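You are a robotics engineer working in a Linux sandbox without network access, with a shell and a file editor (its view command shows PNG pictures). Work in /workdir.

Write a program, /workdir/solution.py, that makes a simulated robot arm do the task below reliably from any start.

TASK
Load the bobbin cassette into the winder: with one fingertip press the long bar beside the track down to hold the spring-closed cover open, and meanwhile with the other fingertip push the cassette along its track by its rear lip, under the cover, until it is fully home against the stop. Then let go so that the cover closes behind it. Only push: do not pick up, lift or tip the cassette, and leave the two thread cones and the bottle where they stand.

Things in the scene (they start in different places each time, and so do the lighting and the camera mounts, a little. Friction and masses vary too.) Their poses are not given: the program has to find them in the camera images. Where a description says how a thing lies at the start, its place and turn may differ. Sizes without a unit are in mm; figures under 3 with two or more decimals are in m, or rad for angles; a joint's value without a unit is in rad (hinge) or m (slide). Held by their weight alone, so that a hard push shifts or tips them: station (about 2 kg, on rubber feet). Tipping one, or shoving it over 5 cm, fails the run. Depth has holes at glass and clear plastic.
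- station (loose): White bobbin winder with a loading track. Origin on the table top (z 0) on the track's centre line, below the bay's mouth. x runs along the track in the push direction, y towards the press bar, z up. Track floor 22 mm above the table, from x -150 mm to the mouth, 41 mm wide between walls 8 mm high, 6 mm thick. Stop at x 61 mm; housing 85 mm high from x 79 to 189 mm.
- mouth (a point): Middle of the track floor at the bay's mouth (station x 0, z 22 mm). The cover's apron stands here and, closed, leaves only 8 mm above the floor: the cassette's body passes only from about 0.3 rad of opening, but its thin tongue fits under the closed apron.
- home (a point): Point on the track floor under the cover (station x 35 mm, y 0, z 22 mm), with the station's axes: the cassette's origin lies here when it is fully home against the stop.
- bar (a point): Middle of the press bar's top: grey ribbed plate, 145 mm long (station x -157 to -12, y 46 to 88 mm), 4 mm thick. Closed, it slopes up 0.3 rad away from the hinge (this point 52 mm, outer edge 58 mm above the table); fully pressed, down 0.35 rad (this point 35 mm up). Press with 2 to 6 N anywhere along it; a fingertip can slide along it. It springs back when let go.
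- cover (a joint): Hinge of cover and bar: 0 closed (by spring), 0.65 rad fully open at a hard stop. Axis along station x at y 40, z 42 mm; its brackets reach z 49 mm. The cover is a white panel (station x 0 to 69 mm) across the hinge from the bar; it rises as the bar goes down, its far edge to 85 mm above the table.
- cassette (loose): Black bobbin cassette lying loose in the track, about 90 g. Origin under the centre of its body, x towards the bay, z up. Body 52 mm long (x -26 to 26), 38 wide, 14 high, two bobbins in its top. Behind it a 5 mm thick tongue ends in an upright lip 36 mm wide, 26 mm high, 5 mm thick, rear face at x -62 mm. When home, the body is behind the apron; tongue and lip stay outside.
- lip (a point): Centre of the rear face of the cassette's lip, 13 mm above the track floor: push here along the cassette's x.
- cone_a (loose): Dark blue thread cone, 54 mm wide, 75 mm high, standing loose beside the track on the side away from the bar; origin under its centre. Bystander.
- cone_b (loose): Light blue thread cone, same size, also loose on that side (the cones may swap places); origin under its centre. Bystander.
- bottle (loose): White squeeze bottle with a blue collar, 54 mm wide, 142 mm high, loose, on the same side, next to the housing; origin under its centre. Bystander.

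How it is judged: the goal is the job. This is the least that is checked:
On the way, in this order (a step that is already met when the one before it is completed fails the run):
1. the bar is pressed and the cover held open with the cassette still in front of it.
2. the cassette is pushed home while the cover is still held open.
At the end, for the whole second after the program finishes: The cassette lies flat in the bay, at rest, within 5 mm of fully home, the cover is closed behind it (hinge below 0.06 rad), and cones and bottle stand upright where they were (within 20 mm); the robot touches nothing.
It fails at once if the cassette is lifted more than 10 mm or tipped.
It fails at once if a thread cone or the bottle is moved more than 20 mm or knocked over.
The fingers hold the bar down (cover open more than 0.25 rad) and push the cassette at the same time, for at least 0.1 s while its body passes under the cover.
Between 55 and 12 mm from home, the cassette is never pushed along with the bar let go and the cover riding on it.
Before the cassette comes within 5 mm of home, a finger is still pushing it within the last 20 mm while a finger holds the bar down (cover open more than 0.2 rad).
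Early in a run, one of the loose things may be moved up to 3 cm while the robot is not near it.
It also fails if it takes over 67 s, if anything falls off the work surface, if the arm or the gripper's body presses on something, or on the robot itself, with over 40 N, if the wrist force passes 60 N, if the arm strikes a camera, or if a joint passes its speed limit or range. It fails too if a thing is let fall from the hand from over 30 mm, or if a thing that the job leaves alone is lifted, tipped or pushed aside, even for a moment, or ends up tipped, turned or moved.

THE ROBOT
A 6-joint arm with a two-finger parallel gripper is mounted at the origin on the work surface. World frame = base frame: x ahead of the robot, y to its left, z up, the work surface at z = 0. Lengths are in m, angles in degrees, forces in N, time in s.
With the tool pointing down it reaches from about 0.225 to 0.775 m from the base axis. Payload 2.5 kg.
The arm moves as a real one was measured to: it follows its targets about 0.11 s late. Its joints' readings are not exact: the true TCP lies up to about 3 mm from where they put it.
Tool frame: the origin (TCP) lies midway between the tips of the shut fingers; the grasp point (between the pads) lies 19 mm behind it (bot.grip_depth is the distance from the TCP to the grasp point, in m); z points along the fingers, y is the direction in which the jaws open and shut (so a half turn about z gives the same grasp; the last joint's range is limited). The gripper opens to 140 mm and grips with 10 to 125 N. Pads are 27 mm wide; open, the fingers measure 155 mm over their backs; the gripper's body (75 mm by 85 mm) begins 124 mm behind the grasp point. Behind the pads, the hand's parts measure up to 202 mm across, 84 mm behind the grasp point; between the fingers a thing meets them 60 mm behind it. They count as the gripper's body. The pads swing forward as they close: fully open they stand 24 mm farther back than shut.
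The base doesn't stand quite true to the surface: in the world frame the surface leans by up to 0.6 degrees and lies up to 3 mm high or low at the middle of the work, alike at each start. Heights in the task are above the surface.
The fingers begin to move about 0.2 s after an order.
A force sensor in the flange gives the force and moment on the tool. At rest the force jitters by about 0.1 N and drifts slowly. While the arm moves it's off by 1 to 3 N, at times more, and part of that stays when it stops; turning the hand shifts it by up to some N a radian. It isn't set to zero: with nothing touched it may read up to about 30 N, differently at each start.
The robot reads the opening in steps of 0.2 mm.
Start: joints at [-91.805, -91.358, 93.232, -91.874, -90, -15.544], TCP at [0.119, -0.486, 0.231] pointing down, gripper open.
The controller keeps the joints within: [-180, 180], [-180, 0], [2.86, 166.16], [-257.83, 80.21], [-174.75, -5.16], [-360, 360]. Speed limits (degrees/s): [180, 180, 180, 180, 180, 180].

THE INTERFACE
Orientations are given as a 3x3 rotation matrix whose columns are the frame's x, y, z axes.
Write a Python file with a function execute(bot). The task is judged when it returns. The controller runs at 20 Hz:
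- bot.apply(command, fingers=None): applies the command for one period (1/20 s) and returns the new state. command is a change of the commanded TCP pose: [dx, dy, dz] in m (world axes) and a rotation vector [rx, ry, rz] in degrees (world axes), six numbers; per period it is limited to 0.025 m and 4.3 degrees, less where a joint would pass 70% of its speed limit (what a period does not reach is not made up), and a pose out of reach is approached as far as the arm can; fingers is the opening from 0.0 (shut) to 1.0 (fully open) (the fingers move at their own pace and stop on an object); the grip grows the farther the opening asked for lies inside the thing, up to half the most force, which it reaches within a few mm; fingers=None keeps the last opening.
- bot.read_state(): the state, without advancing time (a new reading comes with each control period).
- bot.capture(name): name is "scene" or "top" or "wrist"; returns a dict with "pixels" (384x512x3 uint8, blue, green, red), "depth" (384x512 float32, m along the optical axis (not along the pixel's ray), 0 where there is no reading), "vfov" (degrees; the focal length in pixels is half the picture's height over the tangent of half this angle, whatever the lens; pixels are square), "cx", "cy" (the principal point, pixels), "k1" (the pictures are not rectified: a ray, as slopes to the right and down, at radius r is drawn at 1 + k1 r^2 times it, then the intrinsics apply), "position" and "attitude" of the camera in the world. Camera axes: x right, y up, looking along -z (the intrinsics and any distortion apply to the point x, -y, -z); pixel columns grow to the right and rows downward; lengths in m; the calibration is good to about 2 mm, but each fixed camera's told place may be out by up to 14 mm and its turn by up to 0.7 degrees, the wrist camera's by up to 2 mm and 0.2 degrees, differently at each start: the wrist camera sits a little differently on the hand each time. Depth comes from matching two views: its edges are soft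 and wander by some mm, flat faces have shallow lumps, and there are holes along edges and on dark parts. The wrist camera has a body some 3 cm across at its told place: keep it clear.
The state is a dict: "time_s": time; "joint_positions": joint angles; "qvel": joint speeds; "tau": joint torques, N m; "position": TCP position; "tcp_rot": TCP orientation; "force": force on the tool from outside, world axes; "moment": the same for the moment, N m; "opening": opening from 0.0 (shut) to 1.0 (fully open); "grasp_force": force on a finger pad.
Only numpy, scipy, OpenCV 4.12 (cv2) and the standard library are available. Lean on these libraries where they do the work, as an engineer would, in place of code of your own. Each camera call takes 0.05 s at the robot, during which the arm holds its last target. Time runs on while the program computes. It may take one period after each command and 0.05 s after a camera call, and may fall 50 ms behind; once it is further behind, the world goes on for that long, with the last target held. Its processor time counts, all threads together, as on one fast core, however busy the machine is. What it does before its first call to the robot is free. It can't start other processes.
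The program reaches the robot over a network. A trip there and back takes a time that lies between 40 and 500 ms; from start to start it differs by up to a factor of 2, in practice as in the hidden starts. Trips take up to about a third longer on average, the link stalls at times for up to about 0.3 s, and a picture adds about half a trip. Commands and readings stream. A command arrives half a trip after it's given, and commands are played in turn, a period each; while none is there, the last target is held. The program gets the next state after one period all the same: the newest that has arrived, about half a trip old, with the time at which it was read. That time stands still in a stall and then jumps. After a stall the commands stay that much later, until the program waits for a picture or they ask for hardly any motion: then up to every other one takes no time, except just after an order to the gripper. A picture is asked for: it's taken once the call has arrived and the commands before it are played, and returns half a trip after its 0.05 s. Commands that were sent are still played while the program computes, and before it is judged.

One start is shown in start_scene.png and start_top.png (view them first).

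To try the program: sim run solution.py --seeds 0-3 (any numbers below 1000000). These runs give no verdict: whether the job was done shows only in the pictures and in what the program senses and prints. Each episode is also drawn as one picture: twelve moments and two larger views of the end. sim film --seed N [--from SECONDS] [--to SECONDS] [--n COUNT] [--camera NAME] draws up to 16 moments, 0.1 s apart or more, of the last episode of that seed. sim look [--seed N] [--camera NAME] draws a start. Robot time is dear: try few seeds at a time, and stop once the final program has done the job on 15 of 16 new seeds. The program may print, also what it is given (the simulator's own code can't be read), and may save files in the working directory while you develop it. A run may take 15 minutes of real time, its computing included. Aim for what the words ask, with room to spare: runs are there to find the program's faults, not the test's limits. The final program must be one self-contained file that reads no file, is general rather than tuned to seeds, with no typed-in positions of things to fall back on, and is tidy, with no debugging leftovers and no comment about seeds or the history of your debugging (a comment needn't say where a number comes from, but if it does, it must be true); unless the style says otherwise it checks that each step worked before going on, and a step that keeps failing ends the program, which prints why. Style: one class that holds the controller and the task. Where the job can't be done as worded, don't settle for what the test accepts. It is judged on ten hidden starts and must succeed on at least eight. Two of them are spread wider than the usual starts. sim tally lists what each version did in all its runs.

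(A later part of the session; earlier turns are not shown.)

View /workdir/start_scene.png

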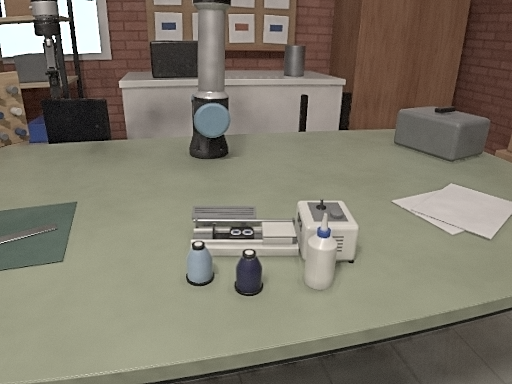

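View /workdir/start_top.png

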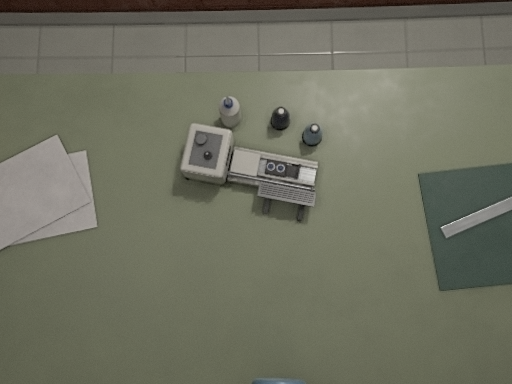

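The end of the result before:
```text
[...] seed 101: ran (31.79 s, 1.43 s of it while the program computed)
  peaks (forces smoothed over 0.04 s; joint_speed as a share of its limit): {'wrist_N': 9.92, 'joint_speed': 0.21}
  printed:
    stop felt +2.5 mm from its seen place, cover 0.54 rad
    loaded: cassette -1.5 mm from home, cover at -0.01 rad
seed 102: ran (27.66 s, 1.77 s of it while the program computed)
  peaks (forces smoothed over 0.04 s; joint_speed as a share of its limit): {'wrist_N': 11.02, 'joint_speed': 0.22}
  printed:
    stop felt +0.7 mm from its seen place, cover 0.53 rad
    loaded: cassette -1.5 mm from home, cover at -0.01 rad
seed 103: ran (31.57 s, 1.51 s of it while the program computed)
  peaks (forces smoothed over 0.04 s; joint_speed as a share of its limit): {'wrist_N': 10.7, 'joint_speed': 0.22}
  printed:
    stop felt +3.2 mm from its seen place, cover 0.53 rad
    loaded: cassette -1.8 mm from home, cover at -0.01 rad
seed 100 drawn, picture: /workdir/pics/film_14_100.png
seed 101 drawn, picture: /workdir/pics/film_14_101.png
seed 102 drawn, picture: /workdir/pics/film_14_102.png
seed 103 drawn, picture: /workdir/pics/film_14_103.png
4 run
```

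```bash
cd /workdir; sim run solution.py --seeds 104-109
```

```text
seed 104: ran (29.76 s, 1.16 s of it while the program computed)
  peaks (forces smoothed over 0.04 s; joint_speed as a share of its limit): {'wrist_N': 12.86, 'joint_speed': 0.29}
  printed:
    stop felt +3.0 mm from its seen place, cover 0.54 rad
    loaded: cassette -1.0 mm from home, cover at -0.00 rad
seed 105: ran (27.7 s, 1.45 s of it while the program computed)
  peaks (forces smoothed over 0.04 s; joint_speed as a share of its limit): {'wrist_N': 10.94, 'joint_speed': 0.22}
  printed:
    stop felt +1.5 mm from its seen place, cover 0.54 rad
    loaded: cassette -0.5 mm from home, cover at -0.01 rad
seed 106: ran (29.81 s, 1.26 s of it while the program computed)
  peaks (forces smoothed over 0.04 s; joint_speed as a share of its limit): {'wrist_N': 10.15, 'joint_speed': 0.24}
  printed:
    stop felt +2.3 mm from its seen place, cover 0.53 rad
    loaded: cassette -1.0 mm from home, cover at -0.00 rad
seed 107: ran (30.02 s, 1.52 s of it while the program computed)
  peaks (forces smoothed over 0.04 s; joint_speed as a share of its limit): {'wrist_N': 10.57, 'joint_speed': 0.2}
  printed:
    stop felt +1.9 mm from its seen place, cover 0.53 rad
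    loaded: cassette -1.0 mm from home, cover at -0.01 rad
seed 108: ran (27.87 s, 0.92 s of it while the program computed)
  peaks (forces smoothed over 0.04 s; joint_speed as a share of its limit): {'wrist_N': 10.4, 'joint_speed': 0.24}
  printed:
    stop felt +3.3 mm from its seen place, cover 0.54 rad
    loaded: cassette -1.0 mm from home, cover at -0.01 rad
seed 109: ran (27.53 s, 0.78 s of it while the program computed)
  peaks (forces smoothed over 0.04 s; joint_speed as a share of its limit): {'wrist_N': 11.85, 'joint_speed': 0.25}
  printed:
    stop felt +1.7 mm from its seen place, cover 0.54 rad
    loaded: cassette -1.8 mm from home, cover at -0.00 rad
seed 104 drawn, picture: /workdir/pics/film_20_104.png
seed 105 drawn, picture: /workdir/pics/film_20_105.png
seed 106 drawn, picture: /workdir/pics/film_20_106.png
seed 107 drawn, picture: /workdir/pics/film_20_107.png
seed 108 drawn, picture: /workdir/pics/film_20_108.png
seed 109 drawn, picture: /workdir/pics/film_20_109.png
6 run
```

```bash
cd /workdir; sim run solution.py --seeds 110-115; python3 -c "
import cv2,glob,numpy as np
ims=[]
for s in range(100,116):
    i=cv2.imread(glob.glob(f'pics/film_*_{s}.png')[0]);w=i[675:1035,150:550]
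    a=np.vstack([cv2.resize(i[y+50:y+200,x+50:x+250],(200,150))[15:135] for x,y in((0,0),(900,0),(900,450))]);t=np.hstack([a,w[:,30:330]]);cv2.putText(t,str(s),(205,20),0,.7,(0,0,255),2);ims.append(t)
cv2.imwrite('m.png',np.vstack([np.hstack(ims[i:i+4]) for i in range(0,16,4)]))"
```

View /workdir/m.png

```text
seed 110: ran (29.63 s, 1.09 s of it while the program computed)
  peaks (forces smoothed over 0.04 s; joint_speed as a share of its limit): {'wrist_N': 9.75, 'joint_speed': 0.2}
  printed:
    stop felt +3.2 mm from its seen place, cover 0.53 rad
    loaded: cassette -1.0 mm from home, cover at -0.01 rad
seed 111: ran (28.38 s, 0.63 s of it while the program computed)
  peaks (forces smoothed over 0.04 s; joint_speed as a share of its limit): {'wrist_N': 10.69, 'joint_speed': 0.2}
  printed:
    stop felt +2.5 mm from its seen place, cover 0.53 rad
    loaded: cassette -1.5 mm from home, cover at -0.01 rad
seed 112: ran (30.87 s, 1.25 s of it while the program computed)
  peaks (forces smoothed over 0.04 s; joint_speed as a share of its limit): {'wrist_N': 11.49, 'joint_speed': 0.23}
  printed:
    stop felt +1.5 mm from its seen place, cover 0.55 rad
    loaded: cassette -1.0 mm from home, cover at -0.01 rad
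seed 113: ran (28.15 s, 1.08 s of it while the program computed)
  peaks (forces smoothed over 0.04 s; joint_speed as a share of its limit): {'wrist_N': 10.89, 'joint_speed': 0.21}
  printed:
    stop felt +0.3 mm from its seen place, cover 0.53 rad
    loaded: cassette -1.2 mm from home, cover at -0.01 rad
seed 114: ran (28.98 s, 0.88 s of it while the program computed)
  peaks (forces smoothed over 0.04 s; joint_speed as a share of its limit): {'wrist_N': 10.09, 'joint_speed': 0.24}
  printed:
    stop felt +2.4 mm from its seen place, cover 0.51 rad
    loaded: cassette -1.8 mm from home, cover at -0.01 rad
seed 115: ran (27.71 s, 0.74 s of it while the program computed)
  peaks (forces smoothed over 0.04 s; joint_speed as a share of its limit): {'wrist_N': 10.68, 'joint_speed': 0.22}
  printed:
    stop felt +1.1 mm from its seen place, cover 0.54 rad
    loaded: cassette -2.2 mm from home, cover at -0.01 rad
seed 110 drawn, picture: /workdir/pics/film_26_110.png
seed 111 drawn, picture: /workdir/pics/film_26_111.png
seed 112 drawn, picture: /workdir/pics/film_26_112.png
seed 113 drawn, picture: /workdir/pics/film_26_113.png
seed 114 drawn, picture: /workdir/pics/film_26_114.png
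seed 115 drawn, picture: /workdir/pics/film_26_115.png
6 run
```

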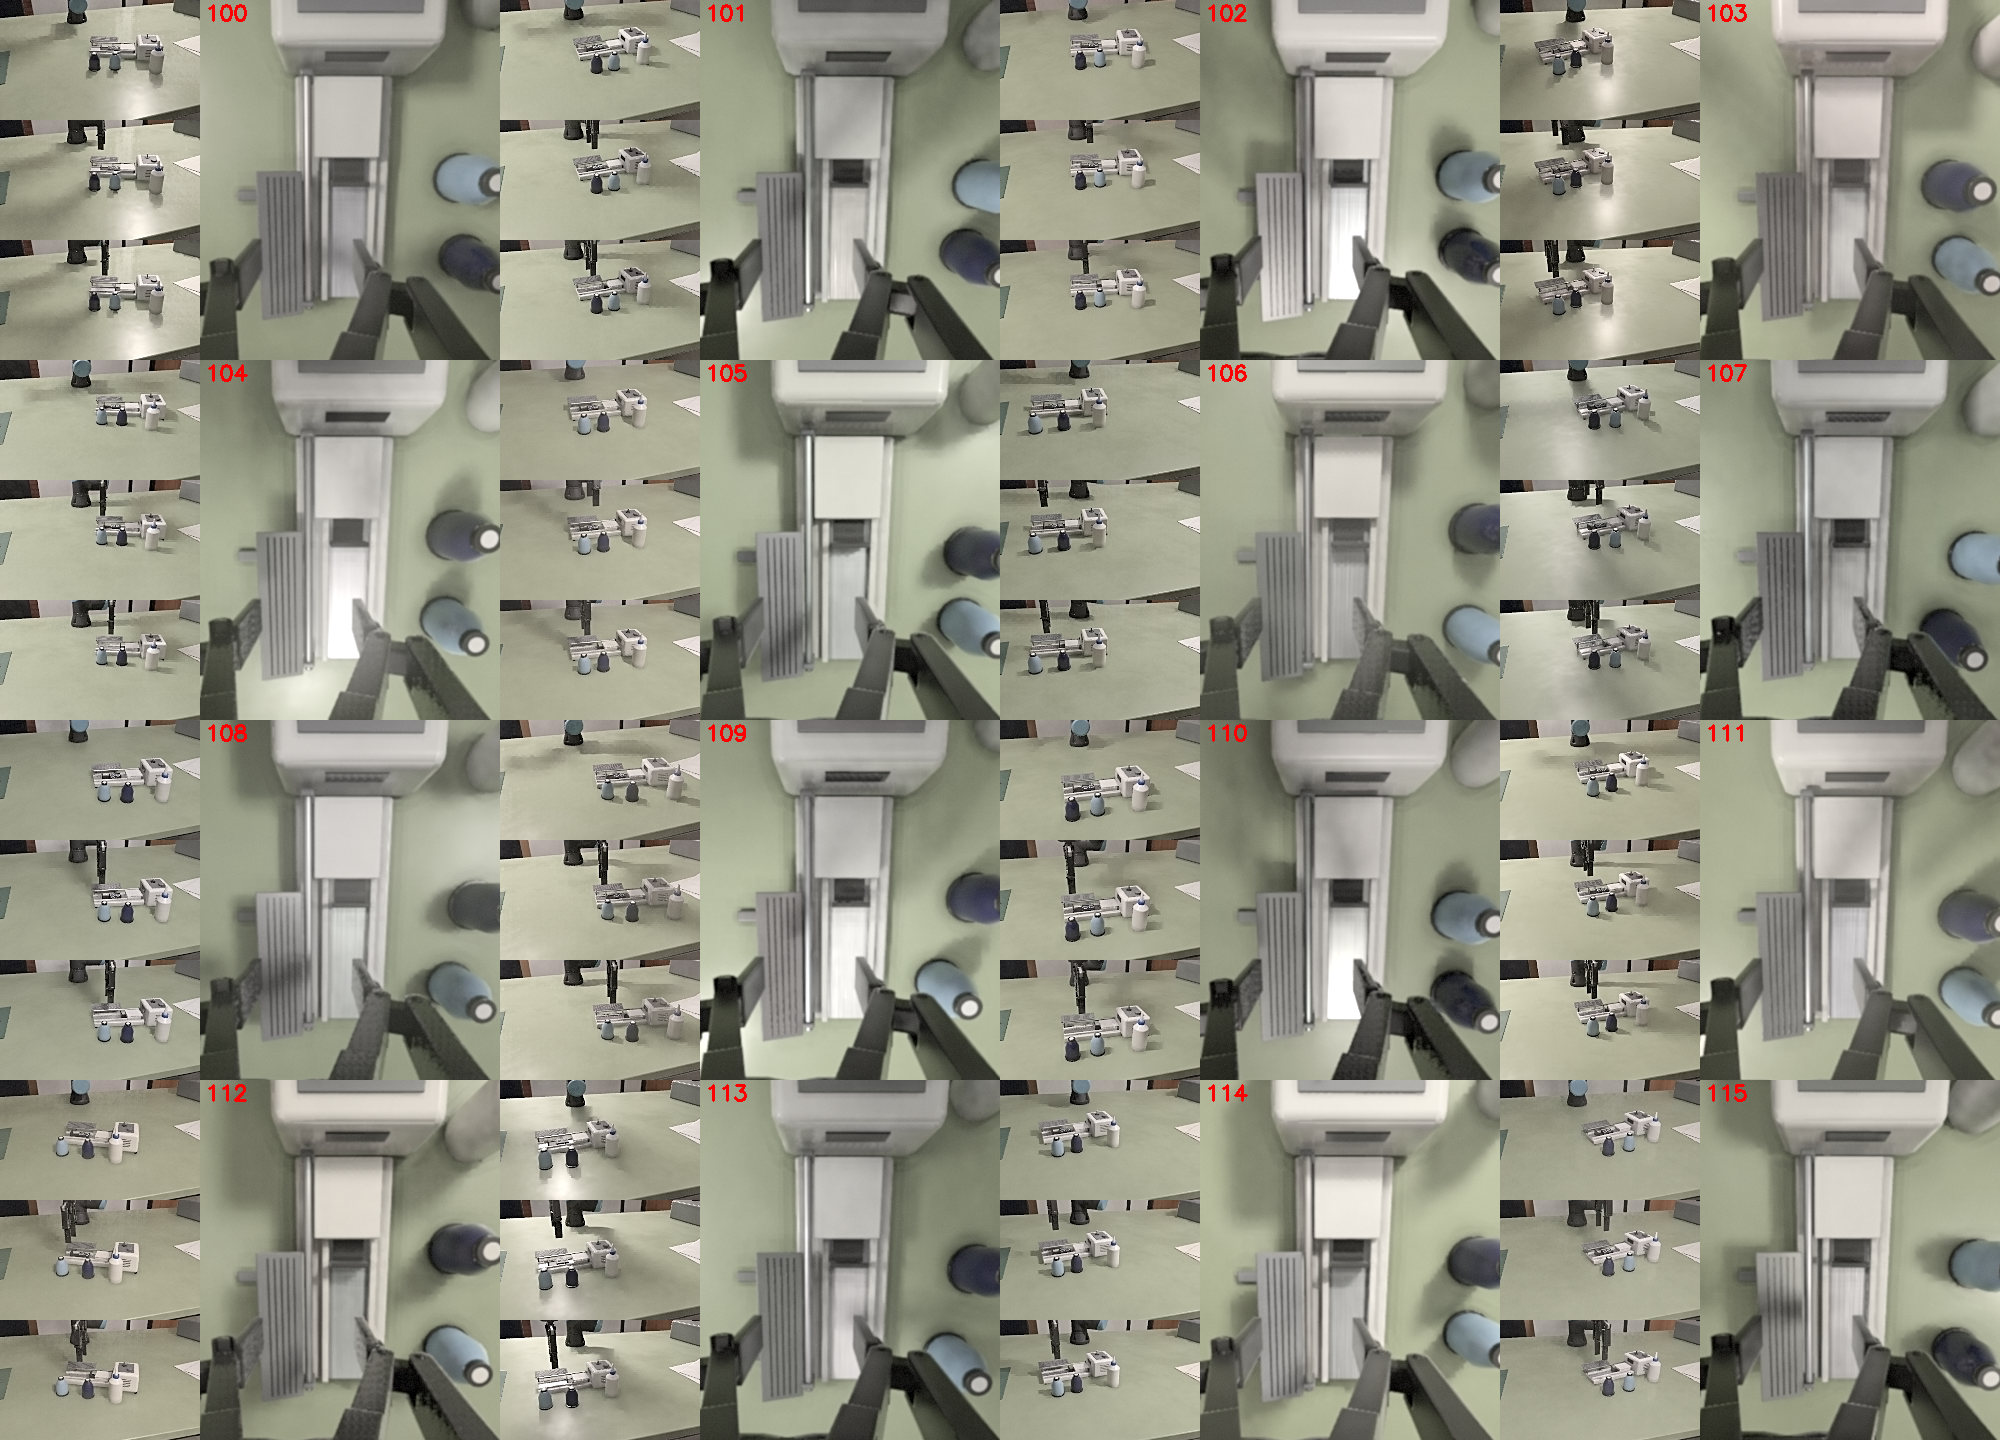

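```bash
cd /workdir; sim tally; cat solution.py; mkdir -p dev_files; mv d lib.py probe.py v.py v2.py off.py off2.py lg.py tail.py dev.py m.png m2.png dev_files/
```

```text
version 1, probe.py: 1 runs, on seeds 0; peak wrist force 0 N, highest fall 0 mm, largest shift of a thing to be left alone 0 mm
version 2, probe.py: 2 runs, on seeds 1-2; peak wrist force 1 N, highest fall 0 mm, largest shift of a thing to be left alone 0 mm
version 3, dev.py: 2 runs, on seeds 1-2; peak wrist force 8 N, highest fall 0 mm, largest shift of a thing to be left alone 0 mm
version 4, dev.py: 3 runs, on seeds 1-3; peak wrist force 11 N, highest fall 0 mm, largest shift of a thing to be left alone 0 mm
version 5, dev.py: 1 runs, on seeds 8; peak wrist force 6 N, highest fall 0 mm, largest shift of a thing to be left alone 0 mm
version 6, dev.py: 1 runs, on seeds 8; peak wrist force 10 N, highest fall 0 mm, largest shift of a thing to be left alone 0 mm
version 7, solution.py as it stands: 16 runs, on seeds 100-115; peak wrist force 13 N, highest fall 0 mm, largest shift of a thing to be left alone 0 mm
"""Load the bobbin cassette into the winder.

The hand points straight down with its jaws across the track. One fingertip rides on the press
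bar and holds the cover open; the other runs along the track's centre line and pushes the lip.
The top camera finds the station roughly, the wrist camera measures it and checks each step,
and the force sensor finds the stop.

Lengths are in mm, angles in rad, forces in N, times in s.
"""
from collections import deque

import cv2
import numpy as np
from scipy.optimize import least_squares
from scipy.spatial.transform import Rotation
from scipy.special import expit

PERIOD = 0.05

# Station, in its own frame.
FLOOR_Z = 22.0
HINGE_Y, HINGE_Z = 40.0, 42.0
BAR_REAR_X, BAR_FRONT_X = -157.0, -12.0
BAR_SLOPE = 0.3             # with the cover closed
BAR_TOP, PANEL_TOP = 2.0, 1.0           # top faces above their planes through the hinge
HOME_X = 35.0

# Cassette, in its own frame.
LIP_X = -62.0

# Hand.
PAD_WIDTH, PAD_THICKNESS = 27.0, 7.5
FULL_GAP, WORK_GAP = 140.0, 70.0
TIP_SETBACK = 5.0           # fingertips behind the TCP at WORK_GAP
TIP_SPACING = WORK_GAP + PAD_THICKNESS
POINTING_DOWN = Rotation.from_euler("x", np.pi)

# Plan.
WORK_AREA_CENTRE, WORK_AREA_REACH = (500.0, 0.0), 330.0     # searched in the top picture
TRAVEL_Z = 230.0
SURVEY_POINT = (-60.0, 20.0, 150.0)
HOVER_Z = 80.0
LIP_CLEARANCE = 8.0
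COVER_FIRST, COVER_HELD = 0.47, 0.54
COVER_LEAST, COVER_CLOSED = 0.42, 0.06
CREEP_FROM, CREEP_TO = -4.0, 10.0       # about the stop's seen place
HOME_TOLERANCE = 2.5
FORCE_LIMIT = 15.0
STOP_FORCE = 2.5            # on top of the fingertip's drag on the bar
TRIES = 3
LATEST_RETRY = 38.0


class StepFailed(Exception):
    """A step's check showed that it did not work."""


class CassetteLoader:
    """Motion control, perception and the steps of the task."""

    def __init__(self, bot):
        self.bot = bot
        self.state = bot.read_state()
        self.forces = deque([self.state["force"]], maxlen=4)
        self.target = self.position()
        self.target_rot = Rotation.from_matrix(self.state["tcp_rot"])
        self.origin = None      # station frame in the world
        self.axes = None
        self.measured = False   # whether the wrist camera has confirmed that frame
        self.tip_x = None       # pushing fingertip in the station frame, as last ordered
        self.tip_z = None

    # ---------------------------------------------------------------- motion

    def position(self):
        return 1000.0 * np.asarray(self.state["position"])

    def force(self):
        """Smoothed force on the tool in station axes, sensor offset included."""
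        return self.axes.inv().apply(np.mean(self.forces, axis=0))

    def lag(self):
        """How far the TCP's reading is behind its order, in station axes."""
        return self.axes.inv().apply(self.target - self.position())

    def command(self, position, rot, gap=None):
        """Order an absolute TCP pose for one period."""
        turn = (rot * self.target_rot.inv()).as_rotvec(degrees=True)
        change = np.r_[(position - self.target) / 1000.0, turn]
        self.state = self.bot.apply(change, None if gap is None else gap / FULL_GAP)
        self.forces.append(self.state["force"])
        self.target, self.target_rot = position, rot

    def hold(self, seconds):
        for _ in range(round(seconds / PERIOD)):
            self.command(self.target, self.target_rot)

    def wait_until(self, condition, timeout=2.0):
        for _ in range(round(timeout / PERIOD)):
            if condition():
                return True
            self.hold(PERIOD)
        return condition()

    def move(self, position, rot, speed=200.0, gap=None, wait=True):
        """Smooth straight move that expects no obstacle; speed is the mean speed."""
        start, start_rot = self.target, self.target_rot
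        turn = (rot * start_rot.inv()).as_rotvec()
        swing = np.arctan2(position[1], position[0]) - np.arctan2(start[1], start[0])
        if abs(turn[2] - swing) > np.pi:    # the other way round is shorter for the last joint
            turn *= 1.0 - 2.0 * np.pi / np.linalg.norm(turn)
        seconds = max(np.linalg.norm(position - start) / speed, np.linalg.norm(turn) / 0.75, 0.5)
        for phase in np.linspace(0.0, np.pi, round(seconds / PERIOD) + 1)[1:]:
            share = (1.0 - np.cos(phase)) / 2.0
            self.command(start + share * (position - start),
                         Rotation.from_rotvec(share * turn) * start_rot, gap)
        if wait and not self.wait_until(lambda: np.linalg.norm(self.lag()) < 1.0):
            self.target = self.position()
            self.target_rot = Rotation.from_matrix(self.state["tcp_rot"])
            raise StepFailed("the arm did not reach its target")

    def slide(self, x, z, speed, lead, blocked):
        """Order the pushing fingertip to (x, z) unless blocked(); return whether it got through.

        The order never runs more than lead ahead of the newest reading, which bounds the
        overshoot into an obstacle however slow the link is.
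        """
        start = np.array([self.tip_x, self.tip_z])
        way = np.array([x, z]) - start
        length = max(np.linalg.norm(way), 1e-6)
        direction = np.array([way[0], 0.0, way[1]]) / length
        done, idle = 0.0, 0.0
        while done < length:
            if blocked() or idle > 2.0:
                return False
            room = lead - self.lag() @ direction
            step = np.clip(room / 2.0, 0.0, speed * PERIOD)
            idle = 0.0 if step > 0.01 else idle + PERIOD
            done = min(done + step, length)
            self.tip_x, self.tip_z = start + way * done / length
            self.command(*self.hand_pose(self.tip_x, self.tip_z))
        return True

    def hand_pose(self, x, z):
        """TCP pose that puts the pushing fingertip's middle at station (x, 0, z).

        Behind the bar's rear end the hand is skewed to keep the other fingertip on the bar.
        """
        skew = Rotation.from_euler("z", -np.arcsin(max(BAR_REAR_X - x, 0.0) / TIP_SPACING))
        tcp = np.array([x, 0.0, z - TIP_SETBACK]) + skew.apply([0.0, TIP_SPACING / 2.0, 0.0])
        return self.origin + self.axes.apply(tcp), self.axes * skew * POINTING_DOWN

    def place_tip(self, x, z, speed, wait=True):
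        self.tip_x, self.tip_z = x, z
        self.move(*self.hand_pose(x, z), speed=speed, gap=WORK_GAP, wait=wait)

    # ------------------------------------------------------------ perception

    def look(self, camera):
        """World points of one depth picture, taken once the arm has come to rest."""
        self.hold(0.25)
        shot = self.bot.capture(camera)
        depth = shot["depth"]
        focal = depth.shape[0] / 2.0 / np.tan(np.radians(shot["vfov"]) / 2.0)
        rows, cols = np.nonzero(depth > 0)
        drawn = np.c_[cols - shot["cx"], rows - shot["cy"]] / focal
        rays = drawn
        for _ in range(3):
            rays = drawn / (1.0 + shot["k1"] * np.sum(rays * rays, axis=1, keepdims=True))
        points = np.c_[rays[:, 0], -rays[:, 1], -np.ones(len(rays))] * depth[rows, cols, None]
        return 1000.0 * (points @ np.asarray(shot["attitude"]).T + shot["position"])

    def in_station(self, points):
        return (points - self.origin) @ self.axes.as_matrix()

    @staticmethod
    def fit_table(points):
        """Coefficients (a, b, c) of the table top z = a x + b y + c."""
        near = points[np.abs(points[:, 2]) < 35.0][::7]
        if len(near) < 500:
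            raise StepFailed("the table is not in the picture")
        design = np.c_[near[:, :2], np.ones(len(near))]
        plane = np.array([0.0, 0.0, np.median(near[:, 2])])
        for band in (12.0, 6.0, 4.0, 3.0):
            keep = np.abs(design @ plane - near[:, 2]) < band
            plane = np.linalg.lstsq(design[keep], near[keep, 2], rcond=None)[0]
        return plane

    def set_station(self, x, y, yaw, plane):
        self.origin = np.array([x, y, plane @ [x, y, 1.0]])
        self.axes = (Rotation.from_rotvec([plane[1], -plane[0], 0.0])
                     * Rotation.from_euler("z", yaw))

    @staticmethod
    def station_height(dx, dy, yaw, blur, cover=0.0):
        """Height of the empty station at world offsets (dx, dy) from its origin, edges blurred."""
        x = np.cos(yaw) * dx + np.sin(yaw) * dy
        y = np.cos(yaw) * dy - np.sin(yaw) * dx
        panel = HINGE_Z + PANEL_TOP + (HINGE_Y - y) * np.tan(cover)
        bar = HINGE_Z + BAR_TOP + (y - HINGE_Y) * np.tan(BAR_SLOPE - cover)
        parts = [
            (-150.0, 73.0, -39.0, 48.0, FLOOR_Z),                       # base plate
            (-150.0, 0.0, -26.5, -20.5, FLOOR_Z + 8.0),                 # walls
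            (-150.0, 0.0, 20.5, 26.5, FLOOR_Z + 8.0),
            (0.0, 69.0, HINGE_Y - 67.0 * np.cos(cover), 34.0, panel),
            (-152.0, 75.0, 36.0, 44.0, HINGE_Z + 3.0),                  # hinge rod
            (BAR_REAR_X, BAR_FRONT_X, 46.0, 87.0, bar),
            (79.0, 189.0, -65.0, 65.0, 85.0),                           # housing
        ]
        height = np.zeros_like(x)
        for x0, x1, y0, y1, top in parts:
            inside = (expit((x - x0) / blur) * expit((x1 - x) / blur)
                      * expit((y - y0) / blur) * expit((y1 - y) / blur))
            height += (top - height) * inside
        return height

    def search_station(self, points, centre, reach, yaws):
        """Match the station's shape against a height map of the square around centre."""
        cell, half = 5.0, 42
        plane = self.fit_table(points[np.all(np.abs(points[:, :2] - centre) < reach + 200.0, 1)])
        heights = points[:, 2] - points[:, :2] @ plane[:2] - plane[2]
        low = heights < 110.0
        steps = np.arange(-(reach // cell + half), reach // cell + half + 2) - 0.5
        edges = [c + cell * steps for c in centre]
        total = np.histogram2d(*points[low, :2].T, bins=edges, weights=heights[low])[0]
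        count = np.histogram2d(*points[low, :2].T, bins=edges)[0]
        seen = np.clip(total / np.maximum(count, 1.0), 0.0, None).astype(np.float32)
        known = (count > 0).astype(np.float32)
        dx, dy = cell * np.mgrid[-half:half + 1, -half:half + 1]
        matches = []
        for yaw in yaws:
            shape = self.station_height(dx, dy, yaw, 2.0).astype(np.float32)
            # Share of the station's squared height that the picture accounts for.
            score = (2.0 * cv2.matchTemplate(seen, shape, cv2.TM_CCORR)
                     - cv2.matchTemplate(known, shape * shape, cv2.TM_CCORR)) / np.sum(shape ** 2)
            _, best, _, (col, row) = cv2.minMaxLoc(score)
            matches.append((best, edges[0][row + half], edges[1][col + half], yaw))
        best, x, y, yaw = max(matches)
        if best < 0.5:
            raise StepFailed(f"the station was not found (match {best:.2f})")
        self.set_station(x + cell / 2.0, y + cell / 2.0, yaw, plane)

    def station_yaw(self):
        along = self.axes.apply([1.0, 0.0, 0.0])
        return np.arctan2(along[1], along[0])

    def fit_station(self, points):
        """Refine the station frame on the track, bar and cover in a wrist picture."""
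        x, y, z = self.in_station(points).T
        plane = self.fit_table(points[(np.hypot(x, y) < 280.0) & (z < 10.0)])
        cover = self.cover_angle(points)
        cover = cover if cover > 0.1 else 0.0
        on_cassette = (np.abs(y) < 19.0) & (x > -140.0) & (x < -8.0)
        near = points[(x > -180.0) & (x < 60.0) & (y > -50.0) & (y < 105.0) & (z < 65.0)
                      & ~on_cassette][::3]
        if len(near) < 1000:
            raise StepFailed("too little of the station is in the picture")
        heights = near[:, 2] - near[:, :2] @ plane[:2] - plane[2]

        def misfit(pose, blur):
            return self.station_height(*(near[:, :2] - pose[:2]).T, pose[2], blur, cover) - heights

        pose = np.r_[self.origin[:2], self.station_yaw()]
        for blur in (4.0, 1.0):
            fit = least_squares(misfit, pose, args=(blur,), loss="soft_l1", f_scale=2.0,
                                x_scale=[1.0, 1.0, 0.01], ftol=1e-4, max_nfev=30)
            pose = fit.x
        agreement = np.mean(np.abs(fit.fun[heights > 10.0]) < 4.0)
        if not agreement > 0.6:
            raise StepFailed(f"the station's shape does not fit ({agreement:.0%} of points)")
        self.set_station(*pose, plane)
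        self.measured = True

    def cover_angle(self, points):
        """Hinge angle: the mean of what the cover panel and the bar show, as far as in view."""
        x, y, z = self.in_station(points).T
        out, up = y - HINGE_Y, z - HINGE_Z
        radius = np.hypot(out, up)
        panel = (x > 12) & (x < 55) & (radius > 25) & (radius < 55) & (out < 0) & (up > -7)
        bar = (x > -150) & (x < -18) & (radius > 22) & (radius < 42) & (out > 15)
        readings = [np.arctan2(up[panel] - PANEL_TOP, -out[panel]),
                    BAR_SLOPE - np.arctan2(up[bar] - BAR_TOP, out[bar])]
        angles = [np.median(reading) for reading in readings if len(reading) > 300]
        if not angles:
            raise StepFailed("neither the cover nor the bar is in the picture")
        return np.mean(angles)

    def cassette_x(self, points):
        """Station x of the cassette's origin, from the height profile along the open track."""
        x, y, z = self.in_station(points).T
        strip = (np.abs(y) < 13.0) & (x > -146.0) & (x < -5.0) & (z < 55.0)
        places = np.arange(-115.0, HOME_X + 8.0, 0.25)
        along = x[strip] - places[:, None]
        profile = np.interp(along, [LIP_X - 2, LIP_X + 1, LIP_X + 4, LIP_X + 6, -28, -25, 25, 27],
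                            [0.0, 25.0, 25.0, 5.0, 5.0, 14.0, 14.0, 0.0])
        misfit = np.minimum(np.abs(z[strip] - FLOOR_Z - profile), 8.0).sum(axis=1)
        best = np.argmin(misfit)
        if np.sum(profile[best] > 10.0) < 40 or misfit[best] > 2.5 * strip.sum():
            raise StepFailed("the cassette was not found in the track")
        return places[best]

    # ------------------------------------------------------------------ task

    @staticmethod
    def tip_height(cover):
        """Height of the fingertips at which the bar holds the cover at this angle."""
        slope = BAR_SLOPE - cover
        lever = WORK_GAP + PAD_THICKNESS / 2.0 - HINGE_Y
        return HINGE_Z + BAR_TOP / np.cos(slope) + lever * np.tan(slope)

    def survey(self):
        """Find the station from above, then measure it and the cassette from close by."""
        if not self.measured:
            self.search_station(self.look("top"), WORK_AREA_CENTRE, WORK_AREA_REACH,
                                np.radians(np.arange(0.0, 360.0, 5.0)))
        spot = self.origin + self.axes.apply(SURVEY_POINT)
        if np.linalg.norm(spot - self.target) > 200.0:
            self.move(np.r_[spot[:2], TRAVEL_Z], self.axes * POINTING_DOWN, wait=False)
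        self.move(spot, self.axes * POINTING_DOWN, speed=100.0, gap=FULL_GAP)
        points = self.look("wrist")
        self.search_station(points, self.origin[:2], 60.0,
                            self.station_yaw() + np.radians(np.arange(-21.0, 22.0, 3.0)))
        self.fit_station(points)
        return self.cassette_x(points)

    def aim(self, cassette):
        """Hover behind the lip until a fresh picture agrees with where the hand is."""
        for _ in range(TRIES):
            self.place_tip(self.start_x(cassette), HOVER_Z, 80.0)
            if not self.wait_until(lambda: abs(self.state["opening"] * FULL_GAP - WORK_GAP) < 1.5):
                raise StepFailed("the fingers did not take the working opening")
            points = self.look("wrist")
            self.fit_station(points)
            cassette = self.cassette_x(points)
            wanted, _ = self.hand_pose(self.start_x(cassette), HOVER_Z)
            if np.linalg.norm(wanted - self.target) < 3.0:
                self.place_tip(self.start_x(cassette), HOVER_Z, 80.0)
                return
        raise StepFailed("the pictures of the station keep disagreeing")

    @staticmethod
    def start_x(cassette):
        return cassette + LIP_X - PAD_WIDTH / 2.0 - LIP_CLEARANCE

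    def press_bar(self, free):
        """Lower the hand until the cover is seen well open, short of its hard stop."""
        def blocked():
            return np.linalg.norm(self.force() - free) > FORCE_LIMIT

        z = self.tip_height(COVER_FIRST)
        if not self.slide(self.tip_x, self.tip_height(0.0) + 6.0, 30.0, 15.0, blocked):
            raise StepFailed("the hand met something above the bar")
        for _ in range(TRIES + 1):
            if not self.slide(self.tip_x, z, 15.0, 7.0, blocked):
                raise StepFailed("the hand was blocked while pressing the bar")
            cover = self.cover_angle(self.look("wrist"))
            if abs(cover - COVER_HELD) < 0.03:
                return
            z += self.tip_height(COVER_HELD) - self.tip_height(cover)
            if z < FLOOR_Z + 6.0:
                break
        raise StepFailed(f"the cover did not open as planned ({cover:.2f} rad)")

    def push_home(self, free):
        """Push the cassette to just short of home, then creep on until the stop is felt."""
        def jammed():
            return np.linalg.norm((self.force() - free)[:2]) > FORCE_LIMIT

        home = HOME_X + LIP_X - PAD_WIDTH / 2.0
        near = max(home + CREEP_FROM, self.tip_x)
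        if not self.slide(near, self.tip_z, 20.0, 12.0, jammed):
            raise StepFailed(f"the push jammed {home - self.tip_x:.0f} mm from home")
        cover = self.cover_angle(self.look("wrist"))
        if cover < COVER_LEAST:
            raise StepFailed(f"the cover sank to {cover:.2f} rad during the push")
        self.hold(0.25)
        drag, bend = self.force()[0], self.lag()[0]

        def at_stop():
            return drag - self.force()[0] > STOP_FORCE

        # The arm yields under load, so a short lead also caps the force on the stop.
        if self.slide(home + CREEP_TO, self.tip_z, 2.0, bend + 0.8, at_stop):
            raise StepFailed("the stop was not felt")
        print(f"stop felt {self.tip_x - home:+.1f} mm from its seen place, cover {cover:.2f} rad")

    def let_go(self):
        """Back away from the lip, then rise slowly so that the cover closes softly."""
        if self.tip_z < HOVER_Z - 1.0:
            self.place_tip(self.tip_x - 5.0, self.tip_z, 10.0, wait=False)
            self.place_tip(self.tip_x, HOVER_Z, 25.0, wait=False)

    def check_loaded(self):
        self.place_tip(self.start_x(HOME_X) - 25.0, HOVER_Z + 20.0, 50.0)
        points = self.look("wrist")
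        self.fit_station(points)
        short, cover = HOME_X - self.cassette_x(points), self.cover_angle(points)
        report = f"cassette {short:.1f} mm from home, cover at {cover:.2f} rad"
        if short > HOME_TOLERANCE or cover > COVER_CLOSED:
            raise StepFailed(report)
        print(f"loaded: {report}")

    def load(self):
        self.aim(self.survey())
        self.hold(0.25)
        free = self.force()
        try:
            self.press_bar(free)
            self.push_home(free)
        finally:
            self.let_go()
        self.check_loaded()

    def run(self):
        for attempt in range(1, TRIES + 1):
            try:
                self.load()
                return
            except StepFailed as failure:
                print(f"attempt {attempt} failed: {failure}")
            if self.state["time_s"] > LATEST_RETRY:
                print("no time is left for another attempt")
                break
        print("giving up: the cassette is not confirmed loaded")


def execute(bot):
    CassetteLoader(bot).run()
```

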